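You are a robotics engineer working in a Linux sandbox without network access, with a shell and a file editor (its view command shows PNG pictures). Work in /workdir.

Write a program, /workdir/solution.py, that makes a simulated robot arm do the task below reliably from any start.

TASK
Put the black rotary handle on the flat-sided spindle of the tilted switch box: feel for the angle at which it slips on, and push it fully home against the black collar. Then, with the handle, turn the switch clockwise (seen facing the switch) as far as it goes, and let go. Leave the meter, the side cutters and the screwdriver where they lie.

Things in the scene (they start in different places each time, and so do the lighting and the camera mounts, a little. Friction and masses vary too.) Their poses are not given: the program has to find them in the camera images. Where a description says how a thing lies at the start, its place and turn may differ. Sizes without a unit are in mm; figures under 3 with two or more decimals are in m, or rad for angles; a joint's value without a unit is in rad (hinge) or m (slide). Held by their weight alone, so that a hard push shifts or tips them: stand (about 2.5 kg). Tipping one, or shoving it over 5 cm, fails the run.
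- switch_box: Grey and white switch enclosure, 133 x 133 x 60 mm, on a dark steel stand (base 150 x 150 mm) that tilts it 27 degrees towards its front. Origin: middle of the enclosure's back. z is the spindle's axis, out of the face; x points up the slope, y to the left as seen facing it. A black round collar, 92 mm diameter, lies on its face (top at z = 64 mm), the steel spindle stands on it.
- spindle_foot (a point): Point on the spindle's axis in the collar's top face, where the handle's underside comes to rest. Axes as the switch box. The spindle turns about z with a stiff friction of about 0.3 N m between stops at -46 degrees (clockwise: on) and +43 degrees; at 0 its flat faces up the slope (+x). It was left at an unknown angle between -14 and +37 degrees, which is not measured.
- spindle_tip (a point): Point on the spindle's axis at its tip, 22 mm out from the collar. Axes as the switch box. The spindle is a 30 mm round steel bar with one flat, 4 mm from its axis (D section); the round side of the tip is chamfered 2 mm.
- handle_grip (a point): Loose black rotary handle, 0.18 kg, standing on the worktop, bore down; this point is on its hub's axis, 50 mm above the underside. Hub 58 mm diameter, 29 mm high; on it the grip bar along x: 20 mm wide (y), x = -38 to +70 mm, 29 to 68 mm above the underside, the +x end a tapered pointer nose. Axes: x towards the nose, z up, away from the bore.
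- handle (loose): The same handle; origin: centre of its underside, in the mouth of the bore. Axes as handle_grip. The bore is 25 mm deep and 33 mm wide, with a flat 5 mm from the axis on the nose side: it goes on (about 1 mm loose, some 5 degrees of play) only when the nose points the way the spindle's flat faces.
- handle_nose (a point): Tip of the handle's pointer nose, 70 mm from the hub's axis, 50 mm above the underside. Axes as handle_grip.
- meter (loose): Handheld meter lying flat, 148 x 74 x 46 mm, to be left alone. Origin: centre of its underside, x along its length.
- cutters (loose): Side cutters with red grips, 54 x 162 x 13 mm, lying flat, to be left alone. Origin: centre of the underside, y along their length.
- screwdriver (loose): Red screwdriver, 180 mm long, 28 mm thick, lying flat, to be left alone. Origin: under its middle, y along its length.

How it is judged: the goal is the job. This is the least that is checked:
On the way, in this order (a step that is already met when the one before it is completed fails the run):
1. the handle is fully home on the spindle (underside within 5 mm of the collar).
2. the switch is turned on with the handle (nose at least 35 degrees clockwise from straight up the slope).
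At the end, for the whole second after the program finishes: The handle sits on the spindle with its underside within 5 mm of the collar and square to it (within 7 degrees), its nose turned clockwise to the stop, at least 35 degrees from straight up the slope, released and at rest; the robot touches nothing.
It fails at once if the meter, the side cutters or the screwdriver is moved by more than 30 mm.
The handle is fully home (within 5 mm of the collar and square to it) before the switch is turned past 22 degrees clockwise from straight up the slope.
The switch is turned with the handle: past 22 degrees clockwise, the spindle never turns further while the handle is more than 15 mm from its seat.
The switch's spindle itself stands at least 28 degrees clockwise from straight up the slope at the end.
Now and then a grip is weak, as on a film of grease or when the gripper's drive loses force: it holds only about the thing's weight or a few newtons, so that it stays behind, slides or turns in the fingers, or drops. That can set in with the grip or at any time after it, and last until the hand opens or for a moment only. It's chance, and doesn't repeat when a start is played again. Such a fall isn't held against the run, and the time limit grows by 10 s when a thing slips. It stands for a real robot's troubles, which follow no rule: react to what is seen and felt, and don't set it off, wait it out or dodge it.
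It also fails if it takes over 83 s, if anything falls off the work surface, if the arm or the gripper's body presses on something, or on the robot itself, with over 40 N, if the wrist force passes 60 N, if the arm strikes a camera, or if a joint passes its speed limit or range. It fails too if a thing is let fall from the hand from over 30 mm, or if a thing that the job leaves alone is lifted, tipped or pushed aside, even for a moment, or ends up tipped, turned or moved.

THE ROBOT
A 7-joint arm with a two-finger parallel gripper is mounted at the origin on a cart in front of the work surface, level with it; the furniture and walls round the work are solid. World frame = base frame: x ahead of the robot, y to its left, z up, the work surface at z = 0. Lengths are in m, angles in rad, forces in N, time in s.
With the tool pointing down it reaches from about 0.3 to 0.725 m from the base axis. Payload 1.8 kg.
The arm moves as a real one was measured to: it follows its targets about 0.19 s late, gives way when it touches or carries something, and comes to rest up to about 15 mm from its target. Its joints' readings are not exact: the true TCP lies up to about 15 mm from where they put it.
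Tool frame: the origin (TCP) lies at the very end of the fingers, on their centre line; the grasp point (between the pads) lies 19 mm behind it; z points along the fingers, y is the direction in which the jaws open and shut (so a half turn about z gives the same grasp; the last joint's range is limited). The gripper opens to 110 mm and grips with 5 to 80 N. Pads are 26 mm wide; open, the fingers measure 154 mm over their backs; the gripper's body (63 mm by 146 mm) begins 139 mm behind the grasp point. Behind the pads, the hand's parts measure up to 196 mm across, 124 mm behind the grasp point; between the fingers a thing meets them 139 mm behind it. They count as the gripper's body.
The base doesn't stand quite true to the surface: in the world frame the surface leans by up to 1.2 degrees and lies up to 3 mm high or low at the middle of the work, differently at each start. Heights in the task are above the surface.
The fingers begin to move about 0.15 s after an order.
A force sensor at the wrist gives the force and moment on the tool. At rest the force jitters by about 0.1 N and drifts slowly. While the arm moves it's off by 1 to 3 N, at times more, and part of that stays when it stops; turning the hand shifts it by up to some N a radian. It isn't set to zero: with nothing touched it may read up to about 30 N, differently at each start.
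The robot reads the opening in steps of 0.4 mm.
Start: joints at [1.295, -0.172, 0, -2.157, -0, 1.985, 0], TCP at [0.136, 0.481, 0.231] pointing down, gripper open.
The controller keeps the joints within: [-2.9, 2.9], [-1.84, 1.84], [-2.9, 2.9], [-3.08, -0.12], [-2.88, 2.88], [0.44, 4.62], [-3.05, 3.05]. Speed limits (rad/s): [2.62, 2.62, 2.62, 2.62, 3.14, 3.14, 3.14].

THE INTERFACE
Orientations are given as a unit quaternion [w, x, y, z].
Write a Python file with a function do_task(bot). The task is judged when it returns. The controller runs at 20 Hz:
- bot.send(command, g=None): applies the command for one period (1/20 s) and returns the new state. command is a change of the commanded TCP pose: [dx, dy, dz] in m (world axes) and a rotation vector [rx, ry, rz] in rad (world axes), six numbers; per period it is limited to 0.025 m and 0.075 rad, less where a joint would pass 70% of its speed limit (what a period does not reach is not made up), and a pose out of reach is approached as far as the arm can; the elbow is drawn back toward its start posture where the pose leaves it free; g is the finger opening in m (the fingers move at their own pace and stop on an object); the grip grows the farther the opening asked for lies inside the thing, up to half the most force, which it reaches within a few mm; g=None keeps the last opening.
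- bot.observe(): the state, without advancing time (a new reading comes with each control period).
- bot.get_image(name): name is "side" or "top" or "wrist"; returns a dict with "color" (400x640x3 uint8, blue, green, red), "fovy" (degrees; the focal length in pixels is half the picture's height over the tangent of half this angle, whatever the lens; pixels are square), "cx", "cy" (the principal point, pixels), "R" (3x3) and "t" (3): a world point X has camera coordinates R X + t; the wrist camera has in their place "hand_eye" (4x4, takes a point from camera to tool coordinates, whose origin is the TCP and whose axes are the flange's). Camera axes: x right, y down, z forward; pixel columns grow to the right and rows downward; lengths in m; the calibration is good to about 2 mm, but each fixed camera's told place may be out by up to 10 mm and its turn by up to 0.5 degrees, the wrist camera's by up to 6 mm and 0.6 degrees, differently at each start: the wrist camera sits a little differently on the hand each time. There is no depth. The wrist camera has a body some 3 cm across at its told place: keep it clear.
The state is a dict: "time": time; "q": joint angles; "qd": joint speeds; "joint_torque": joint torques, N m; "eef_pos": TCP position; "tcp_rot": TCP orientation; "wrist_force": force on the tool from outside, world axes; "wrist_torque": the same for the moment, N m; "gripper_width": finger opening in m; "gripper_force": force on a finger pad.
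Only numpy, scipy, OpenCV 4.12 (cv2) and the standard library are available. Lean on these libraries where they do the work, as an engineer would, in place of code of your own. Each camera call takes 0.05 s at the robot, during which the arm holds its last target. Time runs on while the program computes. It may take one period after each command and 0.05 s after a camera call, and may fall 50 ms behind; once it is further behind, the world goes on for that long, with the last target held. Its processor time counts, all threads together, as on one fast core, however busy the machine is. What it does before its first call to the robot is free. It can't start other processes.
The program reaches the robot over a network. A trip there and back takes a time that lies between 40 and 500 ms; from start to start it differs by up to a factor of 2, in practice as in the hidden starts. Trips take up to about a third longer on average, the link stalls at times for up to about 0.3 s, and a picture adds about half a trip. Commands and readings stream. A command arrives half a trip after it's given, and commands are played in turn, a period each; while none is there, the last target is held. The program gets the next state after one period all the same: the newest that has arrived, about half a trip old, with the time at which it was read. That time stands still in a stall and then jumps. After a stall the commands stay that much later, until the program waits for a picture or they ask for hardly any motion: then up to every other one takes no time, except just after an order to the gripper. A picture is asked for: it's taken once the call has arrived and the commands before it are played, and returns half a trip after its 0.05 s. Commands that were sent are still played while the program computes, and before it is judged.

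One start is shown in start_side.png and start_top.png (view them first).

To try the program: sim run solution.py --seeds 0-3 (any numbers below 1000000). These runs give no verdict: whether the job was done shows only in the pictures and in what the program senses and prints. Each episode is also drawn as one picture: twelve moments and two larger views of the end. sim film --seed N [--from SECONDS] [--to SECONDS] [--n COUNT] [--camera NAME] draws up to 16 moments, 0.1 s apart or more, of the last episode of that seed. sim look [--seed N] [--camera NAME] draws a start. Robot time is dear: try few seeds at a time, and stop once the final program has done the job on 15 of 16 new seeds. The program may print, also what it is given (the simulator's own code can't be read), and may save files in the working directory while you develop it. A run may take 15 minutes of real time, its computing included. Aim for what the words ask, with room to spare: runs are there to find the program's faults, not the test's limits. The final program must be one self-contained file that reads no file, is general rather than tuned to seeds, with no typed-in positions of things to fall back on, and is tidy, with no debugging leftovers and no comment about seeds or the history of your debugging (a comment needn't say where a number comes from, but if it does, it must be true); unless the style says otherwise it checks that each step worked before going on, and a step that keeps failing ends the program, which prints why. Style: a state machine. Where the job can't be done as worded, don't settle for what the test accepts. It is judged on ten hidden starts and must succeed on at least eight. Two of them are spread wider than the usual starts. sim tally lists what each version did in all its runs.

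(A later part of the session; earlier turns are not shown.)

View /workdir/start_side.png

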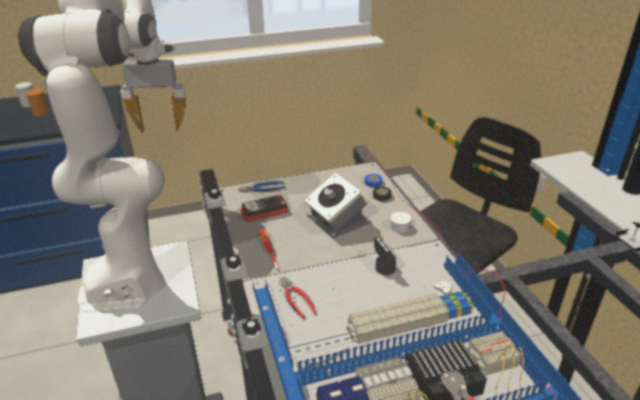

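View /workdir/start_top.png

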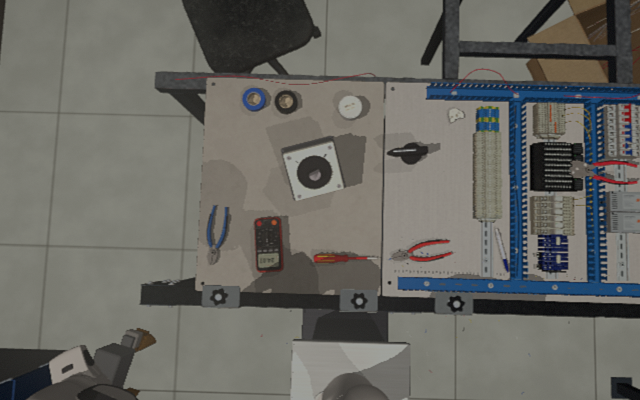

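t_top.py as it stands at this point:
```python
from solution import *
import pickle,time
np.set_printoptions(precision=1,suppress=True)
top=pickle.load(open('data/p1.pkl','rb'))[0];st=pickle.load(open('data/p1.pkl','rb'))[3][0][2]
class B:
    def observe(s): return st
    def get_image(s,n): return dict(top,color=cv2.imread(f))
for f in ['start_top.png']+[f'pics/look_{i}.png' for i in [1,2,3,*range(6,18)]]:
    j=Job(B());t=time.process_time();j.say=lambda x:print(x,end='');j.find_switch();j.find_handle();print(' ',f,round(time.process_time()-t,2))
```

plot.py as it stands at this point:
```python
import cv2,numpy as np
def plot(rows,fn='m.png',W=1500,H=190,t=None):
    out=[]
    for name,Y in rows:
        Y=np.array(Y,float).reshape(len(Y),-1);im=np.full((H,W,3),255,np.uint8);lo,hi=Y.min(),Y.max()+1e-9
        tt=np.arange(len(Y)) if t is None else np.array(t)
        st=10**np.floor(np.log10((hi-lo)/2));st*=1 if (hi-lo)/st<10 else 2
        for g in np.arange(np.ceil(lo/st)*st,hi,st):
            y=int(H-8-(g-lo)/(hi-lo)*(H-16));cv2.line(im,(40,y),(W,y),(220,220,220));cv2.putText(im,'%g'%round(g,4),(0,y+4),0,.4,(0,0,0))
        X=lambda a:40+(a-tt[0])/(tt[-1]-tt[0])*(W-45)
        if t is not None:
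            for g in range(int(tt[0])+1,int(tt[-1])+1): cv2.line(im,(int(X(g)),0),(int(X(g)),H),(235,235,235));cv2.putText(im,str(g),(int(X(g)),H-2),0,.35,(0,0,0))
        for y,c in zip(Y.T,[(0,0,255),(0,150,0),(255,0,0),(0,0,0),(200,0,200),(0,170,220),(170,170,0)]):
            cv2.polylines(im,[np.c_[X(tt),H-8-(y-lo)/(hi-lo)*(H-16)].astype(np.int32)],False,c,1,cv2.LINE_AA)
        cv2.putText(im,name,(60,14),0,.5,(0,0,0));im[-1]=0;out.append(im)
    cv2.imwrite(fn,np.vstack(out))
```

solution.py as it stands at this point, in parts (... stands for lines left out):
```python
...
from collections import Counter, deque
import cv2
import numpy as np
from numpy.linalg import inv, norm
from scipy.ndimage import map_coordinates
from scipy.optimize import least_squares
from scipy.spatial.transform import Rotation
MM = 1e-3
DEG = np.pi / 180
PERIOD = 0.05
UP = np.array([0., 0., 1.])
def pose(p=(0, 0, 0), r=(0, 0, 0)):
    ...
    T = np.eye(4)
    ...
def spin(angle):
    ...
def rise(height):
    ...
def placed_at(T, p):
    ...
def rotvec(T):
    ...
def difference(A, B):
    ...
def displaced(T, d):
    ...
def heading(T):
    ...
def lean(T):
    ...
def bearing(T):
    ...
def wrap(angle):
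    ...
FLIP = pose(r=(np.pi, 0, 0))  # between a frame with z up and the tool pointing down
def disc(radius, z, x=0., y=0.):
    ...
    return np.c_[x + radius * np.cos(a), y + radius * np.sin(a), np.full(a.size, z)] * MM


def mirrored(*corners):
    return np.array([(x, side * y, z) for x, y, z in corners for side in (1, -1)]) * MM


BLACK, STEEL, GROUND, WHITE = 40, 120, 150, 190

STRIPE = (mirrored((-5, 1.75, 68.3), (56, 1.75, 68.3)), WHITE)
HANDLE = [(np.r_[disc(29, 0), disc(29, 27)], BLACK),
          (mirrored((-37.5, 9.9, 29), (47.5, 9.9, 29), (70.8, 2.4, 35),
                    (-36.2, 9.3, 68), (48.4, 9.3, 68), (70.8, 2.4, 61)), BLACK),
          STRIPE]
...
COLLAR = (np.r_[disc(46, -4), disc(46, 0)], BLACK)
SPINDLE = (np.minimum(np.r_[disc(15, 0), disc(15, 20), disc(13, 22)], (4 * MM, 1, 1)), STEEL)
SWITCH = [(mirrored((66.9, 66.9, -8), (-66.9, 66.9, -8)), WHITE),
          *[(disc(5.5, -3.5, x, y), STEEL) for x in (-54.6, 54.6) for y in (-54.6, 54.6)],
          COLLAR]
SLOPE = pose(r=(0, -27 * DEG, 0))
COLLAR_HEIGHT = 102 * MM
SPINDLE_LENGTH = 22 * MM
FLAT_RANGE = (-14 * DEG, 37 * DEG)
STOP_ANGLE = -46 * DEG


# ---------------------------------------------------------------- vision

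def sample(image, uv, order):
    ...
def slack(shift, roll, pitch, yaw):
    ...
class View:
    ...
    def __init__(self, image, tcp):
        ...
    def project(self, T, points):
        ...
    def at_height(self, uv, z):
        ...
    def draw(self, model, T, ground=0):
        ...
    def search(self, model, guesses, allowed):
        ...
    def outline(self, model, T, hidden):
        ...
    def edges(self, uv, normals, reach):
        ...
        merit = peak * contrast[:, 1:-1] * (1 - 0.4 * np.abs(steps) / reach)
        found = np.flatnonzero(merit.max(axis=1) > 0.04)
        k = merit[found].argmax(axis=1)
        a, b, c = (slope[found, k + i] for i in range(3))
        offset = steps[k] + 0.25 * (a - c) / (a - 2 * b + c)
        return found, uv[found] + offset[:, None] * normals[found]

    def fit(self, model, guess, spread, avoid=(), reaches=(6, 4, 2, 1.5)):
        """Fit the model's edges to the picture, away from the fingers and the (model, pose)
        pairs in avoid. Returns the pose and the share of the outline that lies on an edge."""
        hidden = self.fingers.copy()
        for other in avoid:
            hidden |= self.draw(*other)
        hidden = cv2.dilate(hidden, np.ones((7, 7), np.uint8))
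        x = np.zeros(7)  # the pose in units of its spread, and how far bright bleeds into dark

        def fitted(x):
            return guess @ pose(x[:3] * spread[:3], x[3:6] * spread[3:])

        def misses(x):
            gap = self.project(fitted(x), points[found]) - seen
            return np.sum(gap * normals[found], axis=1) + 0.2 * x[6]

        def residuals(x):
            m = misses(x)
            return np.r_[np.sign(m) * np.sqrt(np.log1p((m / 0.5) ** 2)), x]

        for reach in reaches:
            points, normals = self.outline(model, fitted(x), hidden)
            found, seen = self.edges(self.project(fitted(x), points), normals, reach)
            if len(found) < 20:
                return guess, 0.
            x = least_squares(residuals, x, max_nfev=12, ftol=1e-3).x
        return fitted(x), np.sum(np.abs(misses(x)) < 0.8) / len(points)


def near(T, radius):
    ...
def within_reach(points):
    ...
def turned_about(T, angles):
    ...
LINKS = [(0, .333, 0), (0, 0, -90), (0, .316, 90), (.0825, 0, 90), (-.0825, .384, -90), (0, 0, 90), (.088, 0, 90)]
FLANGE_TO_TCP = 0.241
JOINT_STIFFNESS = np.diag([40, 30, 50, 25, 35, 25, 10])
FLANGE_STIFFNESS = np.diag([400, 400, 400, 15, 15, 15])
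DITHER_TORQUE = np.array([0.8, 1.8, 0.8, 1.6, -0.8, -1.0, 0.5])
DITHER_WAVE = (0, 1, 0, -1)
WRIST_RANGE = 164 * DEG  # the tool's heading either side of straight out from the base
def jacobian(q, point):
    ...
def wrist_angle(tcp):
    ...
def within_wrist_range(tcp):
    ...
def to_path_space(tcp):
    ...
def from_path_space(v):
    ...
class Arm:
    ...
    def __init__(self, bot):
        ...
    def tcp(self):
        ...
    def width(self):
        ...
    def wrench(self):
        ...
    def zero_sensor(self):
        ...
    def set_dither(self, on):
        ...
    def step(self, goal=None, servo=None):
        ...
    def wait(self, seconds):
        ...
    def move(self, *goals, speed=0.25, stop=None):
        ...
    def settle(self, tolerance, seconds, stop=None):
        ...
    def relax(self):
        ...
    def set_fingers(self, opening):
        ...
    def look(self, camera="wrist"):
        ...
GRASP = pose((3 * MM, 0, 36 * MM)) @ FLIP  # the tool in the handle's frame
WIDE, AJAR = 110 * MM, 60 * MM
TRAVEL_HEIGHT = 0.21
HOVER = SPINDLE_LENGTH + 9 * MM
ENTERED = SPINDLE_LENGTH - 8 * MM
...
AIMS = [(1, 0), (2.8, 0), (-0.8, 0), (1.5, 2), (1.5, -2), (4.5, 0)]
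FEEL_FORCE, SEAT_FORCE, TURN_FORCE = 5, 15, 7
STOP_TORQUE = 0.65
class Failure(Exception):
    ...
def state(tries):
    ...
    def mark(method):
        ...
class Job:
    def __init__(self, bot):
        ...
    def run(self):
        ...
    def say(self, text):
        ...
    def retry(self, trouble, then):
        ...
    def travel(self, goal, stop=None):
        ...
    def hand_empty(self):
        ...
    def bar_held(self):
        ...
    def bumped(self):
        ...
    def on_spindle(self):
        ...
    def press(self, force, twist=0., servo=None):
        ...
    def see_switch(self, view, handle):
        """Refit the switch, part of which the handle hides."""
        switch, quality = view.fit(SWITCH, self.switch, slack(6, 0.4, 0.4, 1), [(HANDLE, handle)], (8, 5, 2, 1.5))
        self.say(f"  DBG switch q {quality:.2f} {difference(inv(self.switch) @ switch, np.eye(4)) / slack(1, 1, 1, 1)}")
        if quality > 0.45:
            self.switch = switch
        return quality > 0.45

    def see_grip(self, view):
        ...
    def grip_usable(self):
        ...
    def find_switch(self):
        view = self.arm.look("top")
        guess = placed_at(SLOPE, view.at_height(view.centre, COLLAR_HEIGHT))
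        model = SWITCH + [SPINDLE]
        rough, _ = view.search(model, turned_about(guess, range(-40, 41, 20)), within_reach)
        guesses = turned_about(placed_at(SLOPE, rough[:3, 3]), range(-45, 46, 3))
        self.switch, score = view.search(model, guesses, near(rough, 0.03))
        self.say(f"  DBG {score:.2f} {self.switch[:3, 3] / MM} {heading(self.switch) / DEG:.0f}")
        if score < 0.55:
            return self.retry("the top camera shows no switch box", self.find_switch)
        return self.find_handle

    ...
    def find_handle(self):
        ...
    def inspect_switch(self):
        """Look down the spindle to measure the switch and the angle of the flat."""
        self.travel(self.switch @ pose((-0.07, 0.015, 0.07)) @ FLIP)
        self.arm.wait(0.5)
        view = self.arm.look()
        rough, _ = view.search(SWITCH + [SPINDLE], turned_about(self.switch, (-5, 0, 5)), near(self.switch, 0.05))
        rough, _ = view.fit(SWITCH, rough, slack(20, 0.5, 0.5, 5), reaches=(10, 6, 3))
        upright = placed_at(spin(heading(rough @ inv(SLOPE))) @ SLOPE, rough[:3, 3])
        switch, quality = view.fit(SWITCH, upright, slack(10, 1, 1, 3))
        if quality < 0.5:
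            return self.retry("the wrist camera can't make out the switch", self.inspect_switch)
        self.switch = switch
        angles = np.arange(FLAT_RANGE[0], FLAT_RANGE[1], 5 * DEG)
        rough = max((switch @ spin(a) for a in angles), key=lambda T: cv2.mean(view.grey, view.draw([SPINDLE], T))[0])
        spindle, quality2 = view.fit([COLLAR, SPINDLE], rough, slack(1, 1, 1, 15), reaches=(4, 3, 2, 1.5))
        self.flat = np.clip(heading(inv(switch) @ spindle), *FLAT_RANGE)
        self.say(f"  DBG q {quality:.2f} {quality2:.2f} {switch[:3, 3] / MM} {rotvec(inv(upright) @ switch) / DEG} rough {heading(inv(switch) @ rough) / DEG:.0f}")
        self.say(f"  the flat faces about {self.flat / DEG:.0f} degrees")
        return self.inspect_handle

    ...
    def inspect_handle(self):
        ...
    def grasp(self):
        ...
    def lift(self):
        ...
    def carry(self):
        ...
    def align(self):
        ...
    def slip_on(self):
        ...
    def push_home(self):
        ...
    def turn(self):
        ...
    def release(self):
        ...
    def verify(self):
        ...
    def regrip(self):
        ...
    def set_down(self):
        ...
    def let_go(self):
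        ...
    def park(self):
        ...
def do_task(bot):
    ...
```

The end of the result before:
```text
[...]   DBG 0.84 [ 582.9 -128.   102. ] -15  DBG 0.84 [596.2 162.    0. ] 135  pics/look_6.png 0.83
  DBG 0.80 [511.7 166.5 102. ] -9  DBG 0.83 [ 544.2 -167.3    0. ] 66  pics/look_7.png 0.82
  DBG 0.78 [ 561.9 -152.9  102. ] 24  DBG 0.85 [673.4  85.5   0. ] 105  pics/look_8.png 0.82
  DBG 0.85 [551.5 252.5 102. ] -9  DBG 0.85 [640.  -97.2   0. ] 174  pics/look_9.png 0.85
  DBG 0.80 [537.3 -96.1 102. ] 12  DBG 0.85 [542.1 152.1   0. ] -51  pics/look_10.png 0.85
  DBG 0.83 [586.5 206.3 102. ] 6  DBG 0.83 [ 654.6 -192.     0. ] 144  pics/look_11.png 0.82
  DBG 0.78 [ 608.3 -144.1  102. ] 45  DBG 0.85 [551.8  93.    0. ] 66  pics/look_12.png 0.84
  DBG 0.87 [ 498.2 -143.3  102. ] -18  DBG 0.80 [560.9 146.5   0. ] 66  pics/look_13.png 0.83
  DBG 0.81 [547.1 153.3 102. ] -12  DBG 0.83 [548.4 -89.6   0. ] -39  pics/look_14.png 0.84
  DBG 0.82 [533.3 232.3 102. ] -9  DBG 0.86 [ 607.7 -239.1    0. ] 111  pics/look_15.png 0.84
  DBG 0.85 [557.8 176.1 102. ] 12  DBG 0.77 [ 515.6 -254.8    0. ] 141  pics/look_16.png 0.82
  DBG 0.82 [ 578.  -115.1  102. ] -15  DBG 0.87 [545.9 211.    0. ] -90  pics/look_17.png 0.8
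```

```bash
cd /workdir; python3 - <<'E'
s=open('solution.py').read()
s=s.replace("BLACK, STEEL, GROUND, WHITE = 40, 120, 150, 190","BLACK, DARK, STEEL, GROUND, WHITE = 40, 75, 115, 150, 175")
s=s.replace('''SPINDLE_LENGTH = 22 * MM
''','''STAND = [((mirrored((100, 75, 8), (-50, 75, 8)) - COLLAR_HEIGHT * UP) @ SLOPE[:3, :3], DARK),
         (mirrored((66, 66, -64), (-66, 66, -64), (66, 66, -8), (-66, 66, -8)), DARK)]
SPINDLE_LENGTH = 22 * MM
''')
s=s.replace("model = SWITCH + [SPINDLE]","model = STAND + SWITCH + [SPINDLE]")
s=s.replace('''    def fit(self, model, guess''','''    def support(self, model, T):
        """How many points of the model's outline have an edge close by."""
        points, normals = self.outline(model, T, self.fingers)
        return len(self.edges(self.project(T, points), normals, 2)[0])

    def fit(self, model, guess''')
s=s.replace('''turned_about(self.switch, (-5, 0, 5)), near(self.switch, 0.05))
        rough, _ = view.fit(SWITCH, rough, slack(20, 0.5, 0.5, 5), reaches=(10, 6, 3))
''','''[self.switch], near(self.switch, 0.06))
        rough, _ = view.fit([COLLAR], rough, slack(20, 0.1, 0.1, 0.1), reaches=(8, 3))
        rough = max((rough @ spin(a * DEG) for a in range(-44, 45, 2)), key=lambda T: view.support(SWITCH, T))
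        rough, _ = view.fit(SWITCH, rough, slack(10, 3, 3, 5), reaches=(4, 2))
''')
s=s.replace('''        self.switch = switch
        angles =''','''        askew = lean(inv(self.switch) @ switch) > 5 * DEG
        self.switch = switch
        if askew:
            return self.retry("the camera was not in line with the spindle", self.inspect_switch)
        angles =''')
open('solution.py','w').write(s)
E
python3 t_top.py; cat > go.sh <<'E'
cat solution.py harness.txt $2 > dev.py; sim run dev.py --seeds $1
E
sh go.sh 1-2
```

```text
  DBG 0.83 [564.9 115.3 102. ] 15  DBG 0.81 [ 625.7 -148.     0. ] 96  start_top.png 0.87
  DBG 0.85 [558.1 169.5 102. ] 15  DBG 0.81 [602.5 -88.3   0. ] -9  pics/look_1.png 0.86
  DBG 0.82 [ 544.3 -157.3  102. ] -15  DBG 0.72 [527.8 106.8   0. ] -156  pics/look_2.png 0.84
  DBG 0.86 [524.4 159.7 102. ] 3  DBG 0.82 [ 581.5 -198.     0. ] 66  pics/look_3.png 0.83
  DBG 0.86 [ 581. -130.  102.] -15  DBG 0.84 [596.2 162.    0. ] 135  pics/look_6.png 0.83
  DBG 0.83 [511.6 167.6 102. ] -9  DBG 0.83 [ 544.2 -167.3    0. ] 66  pics/look_7.png 0.83
  DBG 0.83 [ 562.4 -155.3  102. ] -6  DBG 0.85 [673.4  85.5   0. ] 105  pics/look_8.png 0.82
  DBG 0.89 [551.9 251.9 102. ] -9  DBG 0.85 [640.  -97.2   0. ] 174  pics/look_9.png 0.83
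  DBG 0.84 [535.1 -95.2 102. ] 9  DBG 0.85 [542.1 152.1   0. ] -51  pics/look_10.png 0.87
  DBG 0.81 [584.7 207.8 102. ] 9  DBG 0.83 [ 654.6 -192.     0. ] 144  pics/look_11.png 0.87
  DBG 0.82 [ 606.8 -143.7  102. ] -12  DBG 0.85 [551.8  93.    0. ] 66  pics/look_12.png 0.83
  DBG 0.85 [ 498.1 -143.   102. ] -18  DBG 0.80 [560.9 146.5   0. ] 66  pics/look_13.png 0.84
  DBG 0.82 [547.5 154.2 102. ] -12  DBG 0.83 [548.4 -89.6   0. ] -39  pics/look_14.png 0.83
  DBG 0.88 [533.5 231.5 102. ] -9  DBG 0.86 [ 607.7 -239.1    0. ] 111  pics/look_15.png 0.84
  DBG 0.89 [558.3 177.2 102. ] 12  DBG 0.77 [ 515.6 -254.8    0. ] 141  pics/look_16.png 0.88
  DBG 0.87 [ 578.7 -114.5  102. ] -15  DBG 0.87 [545.9 211.    0. ] -90  pics/look_17.png 0.85
seed 1: ran (72.48 s, 1.63 s of it while the program computed)
  peaks (forces smoothed over 0.04 s; joint_speed as a share of its limit): {'wrist_N': 15.15, 'joint_speed': 0.37}
  printed:
      0.0 s  find_switch
      0.1 s    DBG 0.85 [558.1 169.5 102. ] 15
      0.1 s  find_handle
      0.5 s    DBG 0.81 [602.5 -88.3   0. ] -9
      0.5 s  inspect_switch
      4.3 s    DBG q 0.92 0.99 [568.  162.8 107.2] [-0.1 -0.7  0. ] rough -14
      4.3 s    the flat faces about -13 degrees
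      4.3 s  inspect_handle
      7.3 s    DBG 0.81 q 0.94 [ 615.  -107.5    4.7] -8
      7.3 s  grasp
     11.2 s  lift
     12.2 s    DBG q 0.98 [-5.5 -4.6 35.9] exp [-4.4  0.  35.1] [ 0.2 -0.4  0.1] 40.0
     12.2 s  carry
     14.6 s  align
     14.8 s    DBG stripe q 1.00 drift 0.63
     14.8 s    DBG switch q 0.98 [ 0.7 -2.5 -2.  -0.4  0.7 -0.1]
     16.7 s    DBG settled True [ 0.3  1.  -0.4  0.  -0.1 -0.1]
     16.9 s    DBG stripe q 1.00 drift 0.62
     16.9 s    DBG switch q 0.98 [ 0.2  1.8 -0.4 -0.1  0.2  0.2]
     19.3 s    DBG settled True [ 0.   0.3 -0.2  0.   0.1  0. ]
     19.3 s  slip_on
     21.6 s    slipped on at -13 degrees
     21.6 s    DBG touched 0 [ 1.1  0.1 13.7]
     21.6 s  push_home
     23.2 s    DBG felt [1.7 0.9 1.7] [-3.7 -0.4 12. ]
     23.2 s    DBG stripe q 1.00 drift 0.62
     23.2 s    DBG switch q 0.96 [ 0.1  0.2 -0.2  0.1 -0.4 -0.2]
     23.2 s    1.9 mm off the collar, 0.2 degrees off square
     23.2 s    DBG seen [1.7 0.7 1.9]
     23.2 s  turn
     28.7 s    trouble: no stop was felt
     28.7 s  release
     31.2 s  verify
     31.3 s    DBG switch q 0.95 [ 5.  -0.5  0.8 -0.4 -0.2 -0.3]
     31.3 s    DBG q 0.93 [ 0.3 -1.4  0.7]
     31.3 s    nose at -56.2 degrees, 0.7 mm off the collar, 0.1 degrees off square
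     31.3 s    trouble: the switch is not at its stop
     31.3 s  regrip
     35.5 s    DBG stripe q 1.00 drift 3.48
     35.5 s    DBG regrip q 0.94 [-2.  -0.3  2.1  0.1  0.5  0.3]
     35.5 s  push_home
     36.9 s    DBG felt [-0.2 -0.2  0.7] [-3.2  0.4 13.1]
     36.9 s    DBG stripe q 1.00 drift 0.38
     36.9 s    DBG switch q 0.96 [-0.5  1.2  0.6 -0.1 -0.4  0.1]
     36.9 s    0.2 mm off the collar, 0.6 degrees off square
     36.9 s    DBG seen [ 0.5 -1.3  0.2]
     36.9 s  turn
     38.6 s    trouble: no stop was felt
     38.6 s  release
     41.2 s  verify
     41.4 s    DBG switch q 0.94 [-0.2 -1.2 -0.7  0.   0.3 -0.1]
     41.4 s    DBG q 0.95 [ 0.7 -1.4  0.4]
     41.4 s    nose at -57.2 degrees, 0.4 mm off the collar, 0.1 degrees off square
     41.4 s    trouble: the switch is not at its stop
     41.4 s  regrip
     45.8 s    DBG stripe q 1.00 drift 3.49
     45.8 s    DBG regrip q 0.95 [-2.9  0.2  2.   0.3  1.4  0.4]
     45.8 s  push_home
     47.2 s    DBG felt [0.4 0.5 0.6] [-2.7  0.2 13.1]
     47.2 s    DBG stripe q 1.00 drift 0.70
     47.2 s    DBG switch q 0.96 [ 0.3  1.2  0.7 -0.1 -0.5  0. ]
     47.2 s    -0.1 mm off the collar, 1.4 degrees off square
     47.2 s    DBG seen [ 0.4 -0.7 -0.1]
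     47.2 s  turn
     48.6 s    trouble: no stop was felt
     48.6 s  release
     51.1 s  verify
     51.3 s    DBG switch q 0.93 [ 0.8 -1.  -0.5  0.2  0.5 -0. ]
     51.3 s    DBG q 0.97 [ 0.8 -1.4  0.6]
     51.3 s    nose at -57.2 degrees, 0.6 mm off the collar, 0.1 degrees off square
     51.3 s    trouble: the switch is not at its stop
     51.3 s  regrip
     55.5 s    DBG stripe q 1.00 drift 3.11
     55.5 s    DBG regrip q 0.95 [-1.6 -0.2  1.5  0.1  0.3  0.3]
     55.5 s  push_home
     56.9 s    DBG felt [ 0.2 -0.4  0.5] [-2.6 -0.  12.3]
     56.9 s    DBG stripe q 1.00 drift 0.58
     56.9 s    DBG switch q 0.96 [-0.7  1.   0.4 -0.1 -0.4  0. ]
     56.9 s    0.1 mm off the collar, 0.5 degrees off square
     56.9 s    DBG seen [ 1.2 -1.2  0.1]
     56.9 s  turn
     58.3 s    trouble: no stop was felt
     58.3 s  release
     60.8 s  verify
     61.0 s    DBG switch q 0.94 [ 0.5 -1.1 -0.5  0.1  0.4 -0. ]
     61.0 s    DBG q 0.95 [ 0.7 -1.4  0.8]
     61.0 s    nose at -57.4 degrees, 0.8 mm off the collar, 0.1 degrees off square
     61.0 s    trouble: the switch is not at its stop
     61.0 s  regrip
     65.2 s    DBG stripe q 1.00 drift 3.20
     65.2 s    DBG regrip q 0.94 [-2.5  0.1  1.3  0.2  1.   0.2]
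     65.2 s  push_home
     66.6 s    DBG felt [ 0.1 -0.   0.7] [-2.8  0.  12.4]
     66.6 s    DBG stripe q 1.00 drift 0.74
     66.6 s    DBG switch q 0.96 [-0.4  1.   0.4 -0.1 -0.3  0. ]
     66.6 s    0.2 mm off the collar, 1.0 degrees off square
     66.6 s    DBG seen [ 0.8 -0.9  0.2]
     66.6 s  turn
     68.0 s    trouble: no stop was felt
     68.0 s  release
     70.4 s  verify
     70.7 s    DBG switch q 0.94 [ 0.9 -1.  -0.3  0.1  0.4 -0. ]
     70.7 s    DBG q 0.95 [ 0.8 -1.5  0.5]
     70.7 s    nose at -57.9 degrees, 0.5 mm off the collar, 0.1 degrees off square
     70.7 s    trouble: the switch is not at its stop
     71.1 s  giving up: regrip was tried 4 times; last trouble: the switch is not at its stop
    rec 32003 weak [] []
seed 2: ran (79.87 s, 1.62 s of it while the program computed)
  peaks (forces smoothed over 0.04 s; joint_speed as a share of its limit): {'wrist_N': 14.94, 'joint_speed': 0.44}
  printed:
      0.0 s  find_switch
      0.2 s    DBG 0.85 [ 565.9 -164.   102. ] -15
      0.2 s  find_handle
      0.6 s    DBG 0.73 [554.2 109.2   0. ] -156
      0.6 s  inspect_switch
      5.5 s    DBG q 0.94 1.00 [ 560.6 -168.7  101. ] [ 0.7 -0.8 -0.3] rough 16
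      5.5 s    the flat faces about 21 degrees
      5.5 s  inspect_handle
      9.4 s    DBG 0.83 q 0.98 [558.4 107.2   2.4] -155
      9.4 s  grasp
     13.2 s  lift
     14.3 s    DBG q 0.98 [-2.3  1.1 34.6] exp [-1.5  0.  34.9] [-0.1  0.1  0.6] 40.0
     14.3 s  carry
     17.9 s  align
     18.3 s    DBG stripe q 1.00 drift 0.61
     18.3 s    DBG switch q 0.93 [ 0.8 -3.5 -0.8 -0.2 -0.7 -0. ]
     21.9 s    DBG settled False [ 0.8  0.3 -0.6  0.1 -0.1 -0.1]
     22.2 s    DBG stripe q 1.00 drift 0.20
     22.2 s    DBG switch q 0.94 [-0.9  0.7 -0.3 -0.   0.2  0. ]
     22.7 s    DBG settled True [-0.2 -0.2  0.  -0.   0.  -0.1]
     22.7 s  slip_on
     25.1 s    slipped on at 21 degrees
     25.1 s    DBG touched 0 [ 1.2  0.1 14. ]
     25.1 s  push_home
     28.2 s    DBG felt [ 9.3 -2.  -1.7] [-2.1  0.7 15.2]
     28.2 s    DBG stripe q 0.99 drift 0.60
     28.2 s    DBG switch q 0.91 [ 6.3  1.1 -2.8  0.3  0.   0. ]
     28.2 s    1.1 mm off the collar, 1.3 degrees off square
     28.2 s    DBG seen [ 3.  -0.8  1.1]
     28.2 s  turn
     34.6 s    trouble: no stop was felt
     34.6 s  release
     37.2 s  verify
     37.8 s    DBG switch q 0.94 [ 1.   6.8 -1.3  0.3  0.5 -0.1]
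     37.8 s    DBG q 0.96 [ 0.5 -0.9  1.7]
     37.8 s    nose at -55.8 degrees, 1.7 mm off the collar, 0.5 degrees off square
     37.8 s    trouble: the switch is not at its stop
     37.8 s  regrip
     42.0 s    DBG stripe q 1.00 drift 2.90
     42.0 s    DBG regrip q 0.93 [-1.2  0.2  1.7 -0.   0.2 -0.1]
     42.0 s  push_home
     43.6 s    DBG felt [ 0.9 -0.2  1.7] [-2.4  0.1 13.2]
     43.6 s    DBG stripe q 1.00 drift 0.61
     43.6 s    DBG switch q 0.94 [0.2 0.7 0.1 0.2 0.2 0.4]
     43.6 s    1.5 mm off the collar, 0.9 degrees off square
     43.6 s    DBG seen [ 0.4 -0.7  1.5]
     43.6 s  turn
     45.2 s    trouble: no stop was felt
     45.2 s  release
     47.7 s  verify
     48.0 s    DBG switch q 0.94 [ 0.2 -0.6 -0.6 -0.1  0.  -0.3]
     48.0 s    DBG q 0.95 [ 0.6 -0.7  1.5]
     48.0 s    nose at -57.1 degrees, 1.5 mm off the collar, 0.5 degrees off square
     48.0 s    trouble: the switch is not at its stop
     48.0 s  regrip
     52.3 s    DBG stripe q 1.00 drift 3.10
     52.3 s    DBG regrip q 0.95 [-0.3 -0.2  1.8 -0.2 -1.3  0.1]
     52.3 s  push_home
     54.0 s    DBG felt [ 1.2 -1.  -1.1] [-2.2  0.3 12.7]
     54.0 s    DBG stripe q 1.00 drift 1.41
     54.0 s    DBG regrip q 0.95 [-1.  -0.2  2.9 -0.1  1.7 -0.1]
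     54.0 s    DBG switch q 0.92 [0.4 0.8 0.2 0.3 0.1 0.4]
     54.0 s    1.5 mm off the collar, 0.6 degrees off square
     54.0 s    DBG seen [ 0.1 -0.6  1.5]
     54.0 s  turn
     55.4 s    trouble: no stop was felt
     55.4 s  release
     57.9 s  verify
     58.2 s    DBG switch q 0.91 [ 0.3 -0.8 -0.2 -0.2 -0.  -0.3]
     58.2 s    DBG q 0.90 [ 0.5 -1.   1.4]
     58.2 s    nose at -58.1 degrees, 1.4 mm off the collar, 0.8 degrees off square
     58.2 s    trouble: the switch is not at its stop
     58.2 s  regrip
     62.5 s    DBG stripe q 1.00 drift 2.91
     62.5 s    DBG regrip q 0.91 [-1.   0.4  1.9  0.1  0.   0.2]
     62.5 s  push_home
     64.1 s    DBG felt [ 1.4 -0.3  1.5] [-2.2  0.6 12.3]
     64.1 s    DBG stripe q 1.00 drift 0.73
     64.1 s    DBG switch q 0.94 [ 0.3  0.9 -0.1  0.1  0.1  0.3]
     64.1 s    1.6 mm off the collar, 1.2 degrees off square
     64.1 s    DBG seen [ 0.8 -1.   1.6]
     64.1 s  turn
     65.3 s    trouble: no stop was felt
     65.3 s  release
     67.7 s  verify
     68.0 s    DBG switch q 0.92 [ 0.2 -1.  -0.4 -0.1 -0.3 -0.4]
     68.0 s    DBG q 0.94 [ 0.3 -1.   1.4]
     68.0 s    nose at -56.5 degrees, 1.4 mm off the collar, 1.1 degrees off square
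     68.0 s    trouble: the switch is not at its stop
     68.0 s  regrip
     72.3 s    DBG stripe q 1.00 drift 3.16
     72.3 s    DBG regrip q 0.93 [-1.1 -0.1  2.1  0.  -0.2  0.2]
     72.3 s  push_home
     73.7 s    DBG felt [ 0.7 -0.3  1.7] [-2.8  0.  12.9]
     73.7 s    DBG stripe q 1.00 drift 0.34
     73.7 s    DBG switch q 0.92 [-0.   1.1  0.2  0.1  0.1  0.4]
     73.7 s    1.5 mm off the collar, 1.5 degrees off square
     73.7 s    DBG seen [ 0.3 -1.3  1.5]
     73.7 s  turn
     75.2 s    trouble: no stop was felt
     75.2 s  release
     77.7 s  verify
     77.9 s    DBG switch q 0.93 [ 0.4 -0.9 -0.3 -0.2 -0.1 -0.4]
     77.9 s    DBG q 0.94 [ 0.6 -1.2  1.3]
     77.9 s    nose at -57.1 degrees, 1.3 mm off the collar, 1.1 degrees off square
     77.9 s    trouble: the switch is not at its stop
     78.4 s  giving up: regrip was tried 4 times; last trouble: the switch is not at its stop
    rec 32003 weak [(52.9, 14.5), (52.9, 14.5)] [(53.2, 15.7)]
seed 1 drawn, picture: /workdir/pics/film_5_1.png
seed 2 drawn, picture: /workdir/pics/film_5_2.png
2 run
```

```bash
cd /workdir; sed -i "s/r.ims\[0\]\[1\]\['cx'\]\*1000%100000/r.ims[0][1]['t'][0]*1e7%100000/" harness.txt
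cat > tr.py <<'E'
import sys,pickle,kin
from solution import *
from plot import plot
log,ims=pickle.load(open(f'data/r{sys.argv[1]}.pkl','rb'));a,b=map(float,sys.argv[2:4])
L=[l for l in log if a<l[0]['time']<b];S=L[0][3];G=L[0][4];R=S[:3,:3]
H=[inv(S)@kin.pose(l[0])@G for l in L];C=[inv(S)@displaced(l[1],l[2])@G for l in L]
plot([('xy meas(r,g) cmd(b,k)',[np.r_[h[:2,3],c[:2,3]]*1e3 for h,c in zip(H,C)]),('z',[[h[2,3]*1e3,c[2,3]*1e3] for h,c in zip(H,C)]),('ang',[[heading(h)/DEG,heading(c)/DEG] for h,c in zip(H,C)]),('tilt, anglag',[np.r_[h[:2,2],heading(h)-heading(c)]/DEG for h,c in zip(H,C)]),
('F',[(l[0]['wrist_force']-l[5][:3])@R for l in L]),('Tz',[(l[0]['wrist_torque']-l[5][3:])@R[:,2] for l in L]),('grip',[[l[0]['gripper_force'],l[0]['gripper_width']*1e3] for l in L])],t=[l[0]['time'] for l in L],H=170)
E
python3 tr.py 32003 18.5 35.2
```

View /workdir/m.png

View /workdir/pics/film_5_2.png

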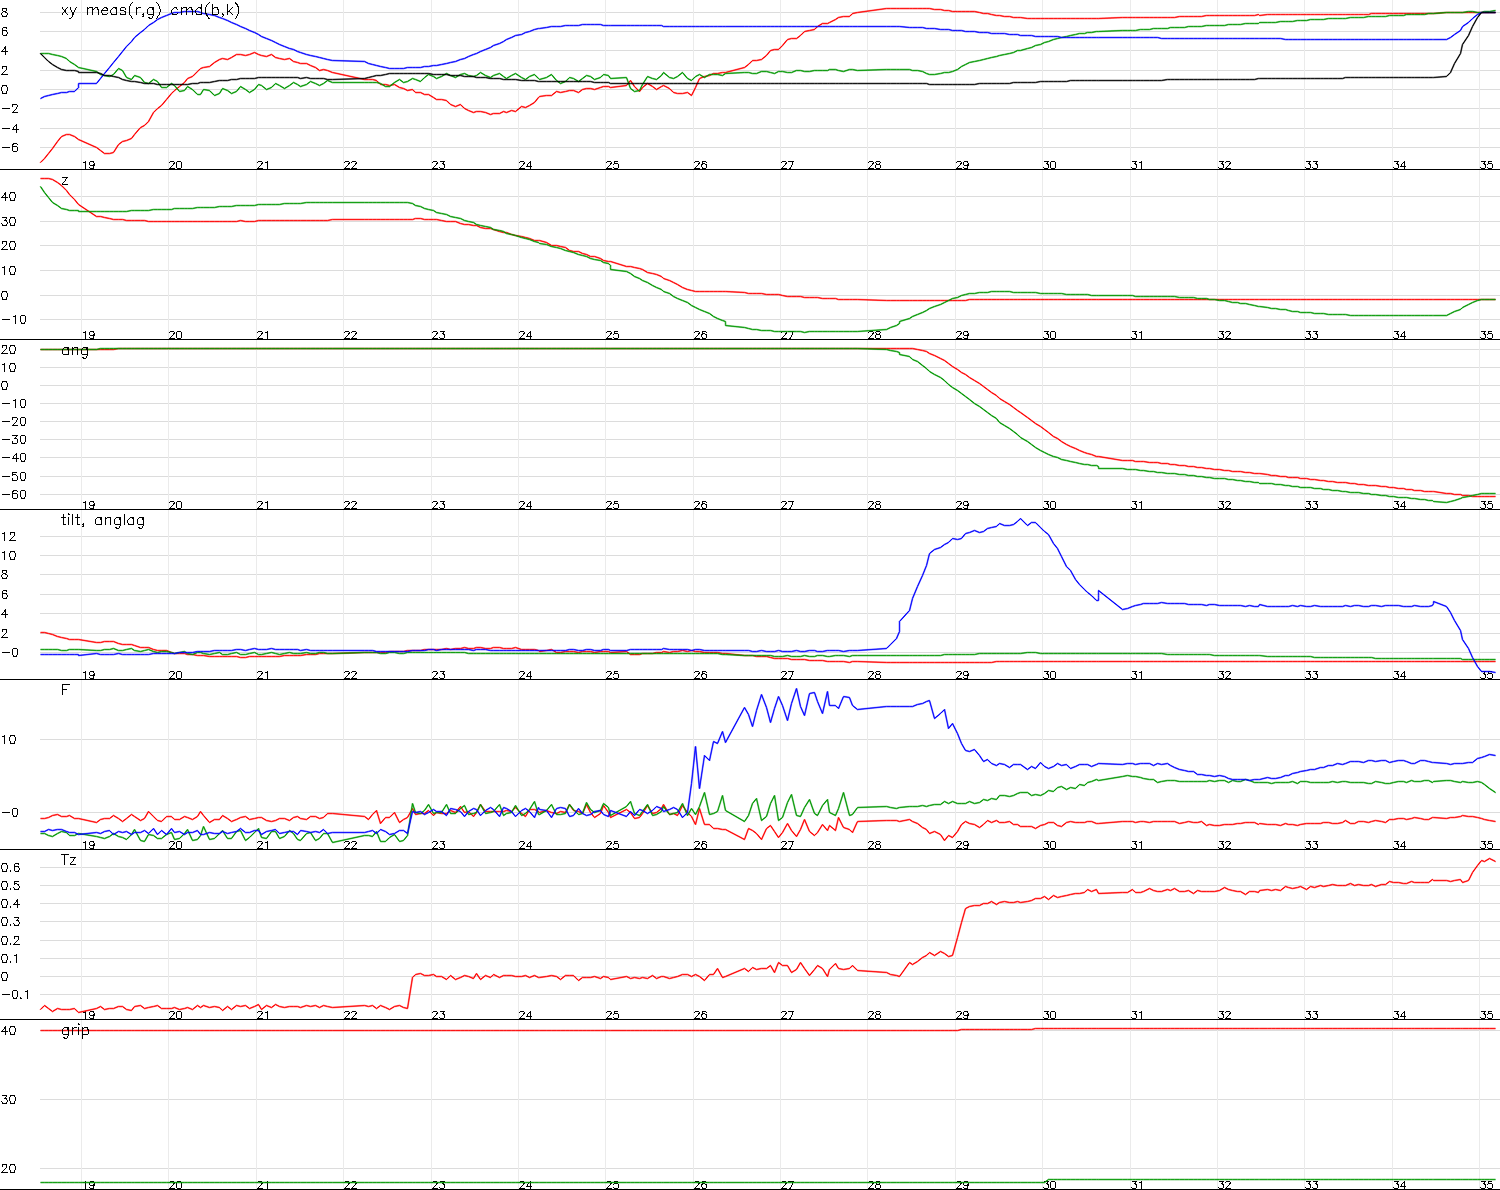

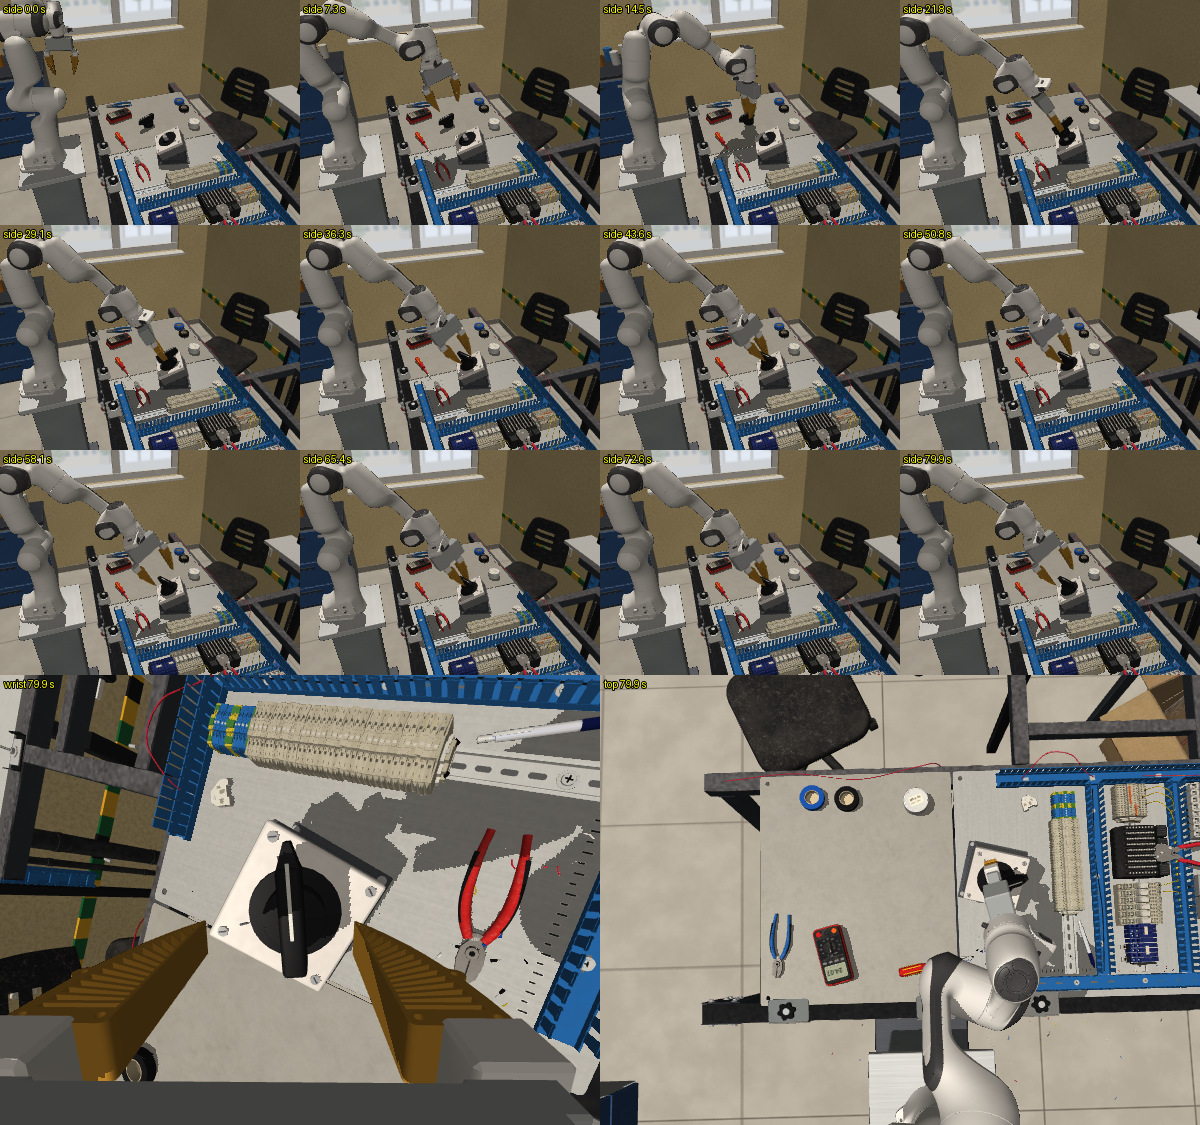

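```bash
cd /workdir; python3 - <<'E'
import pickle,kin
from solution import *
from plot import plot
np.set_printoptions(precision=2,suppress=True)
log,ims=pickle.load(open('data/r32003.pkl','rb'))
print([(i,round(x[2]['time'],1)) for i,x in enumerate(ims)])
out=[]
for i in (5,6,7,8,len(ims)-1):
    v=View(ims[i][1],kin.pose(ims[i][2]))
    X,Y=np.meshgrid(np.arange(.85,.35,-.001),np.arange(.05,-.35,-.001),indexing='ij')
    uv=v.project(np.eye(4),np.dstack([X,Y,X*0]).reshape(-1,3)).reshape(*X.shape,2).astype(np.float32)
    out.append(cv2.remap(ims[i][1]['color'],uv,None,cv2.INTER_LINEAR))
    for y in range(0,500,50): cv2.line(out[-1],(0,y),(400,y),(0,255,0))
cv2.imwrite('m2.png',np.hstack(out))
L=[l for l in log if 19<l[0]['time']<28.5];q=np.array([l[0]['q'] for l in L]);q=(q-q[0])*1e3
plot([(f'qd{i+1}',[l[0]['qd'][i]*1e3 for l in L]) for i in range(7)],t=[l[0]['time'] for l in L],H=120)
E
sim film --seed 2 --from 25 --to 29 --n 2 --camera top
```

View /workdir/m2.png

View /workdir/m.png

```text
[(0, 0.2), (1, 0.6), (2, 5.5), (3, 9.4), (4, 14.3), (5, 18.3), (6, 22.2), (7, 28.2), (8, 37.8), (9, 42.0), (10, 43.6), (11, 48.0), (12, 52.3), (13, 54.0), (14, 58.2), (15, 62.5), (16, 64.1), (17, 68.0), (18, 72.3), (19, 73.7), (20, 77.9)]
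picture: /workdir/pics/part_0_2.png
```

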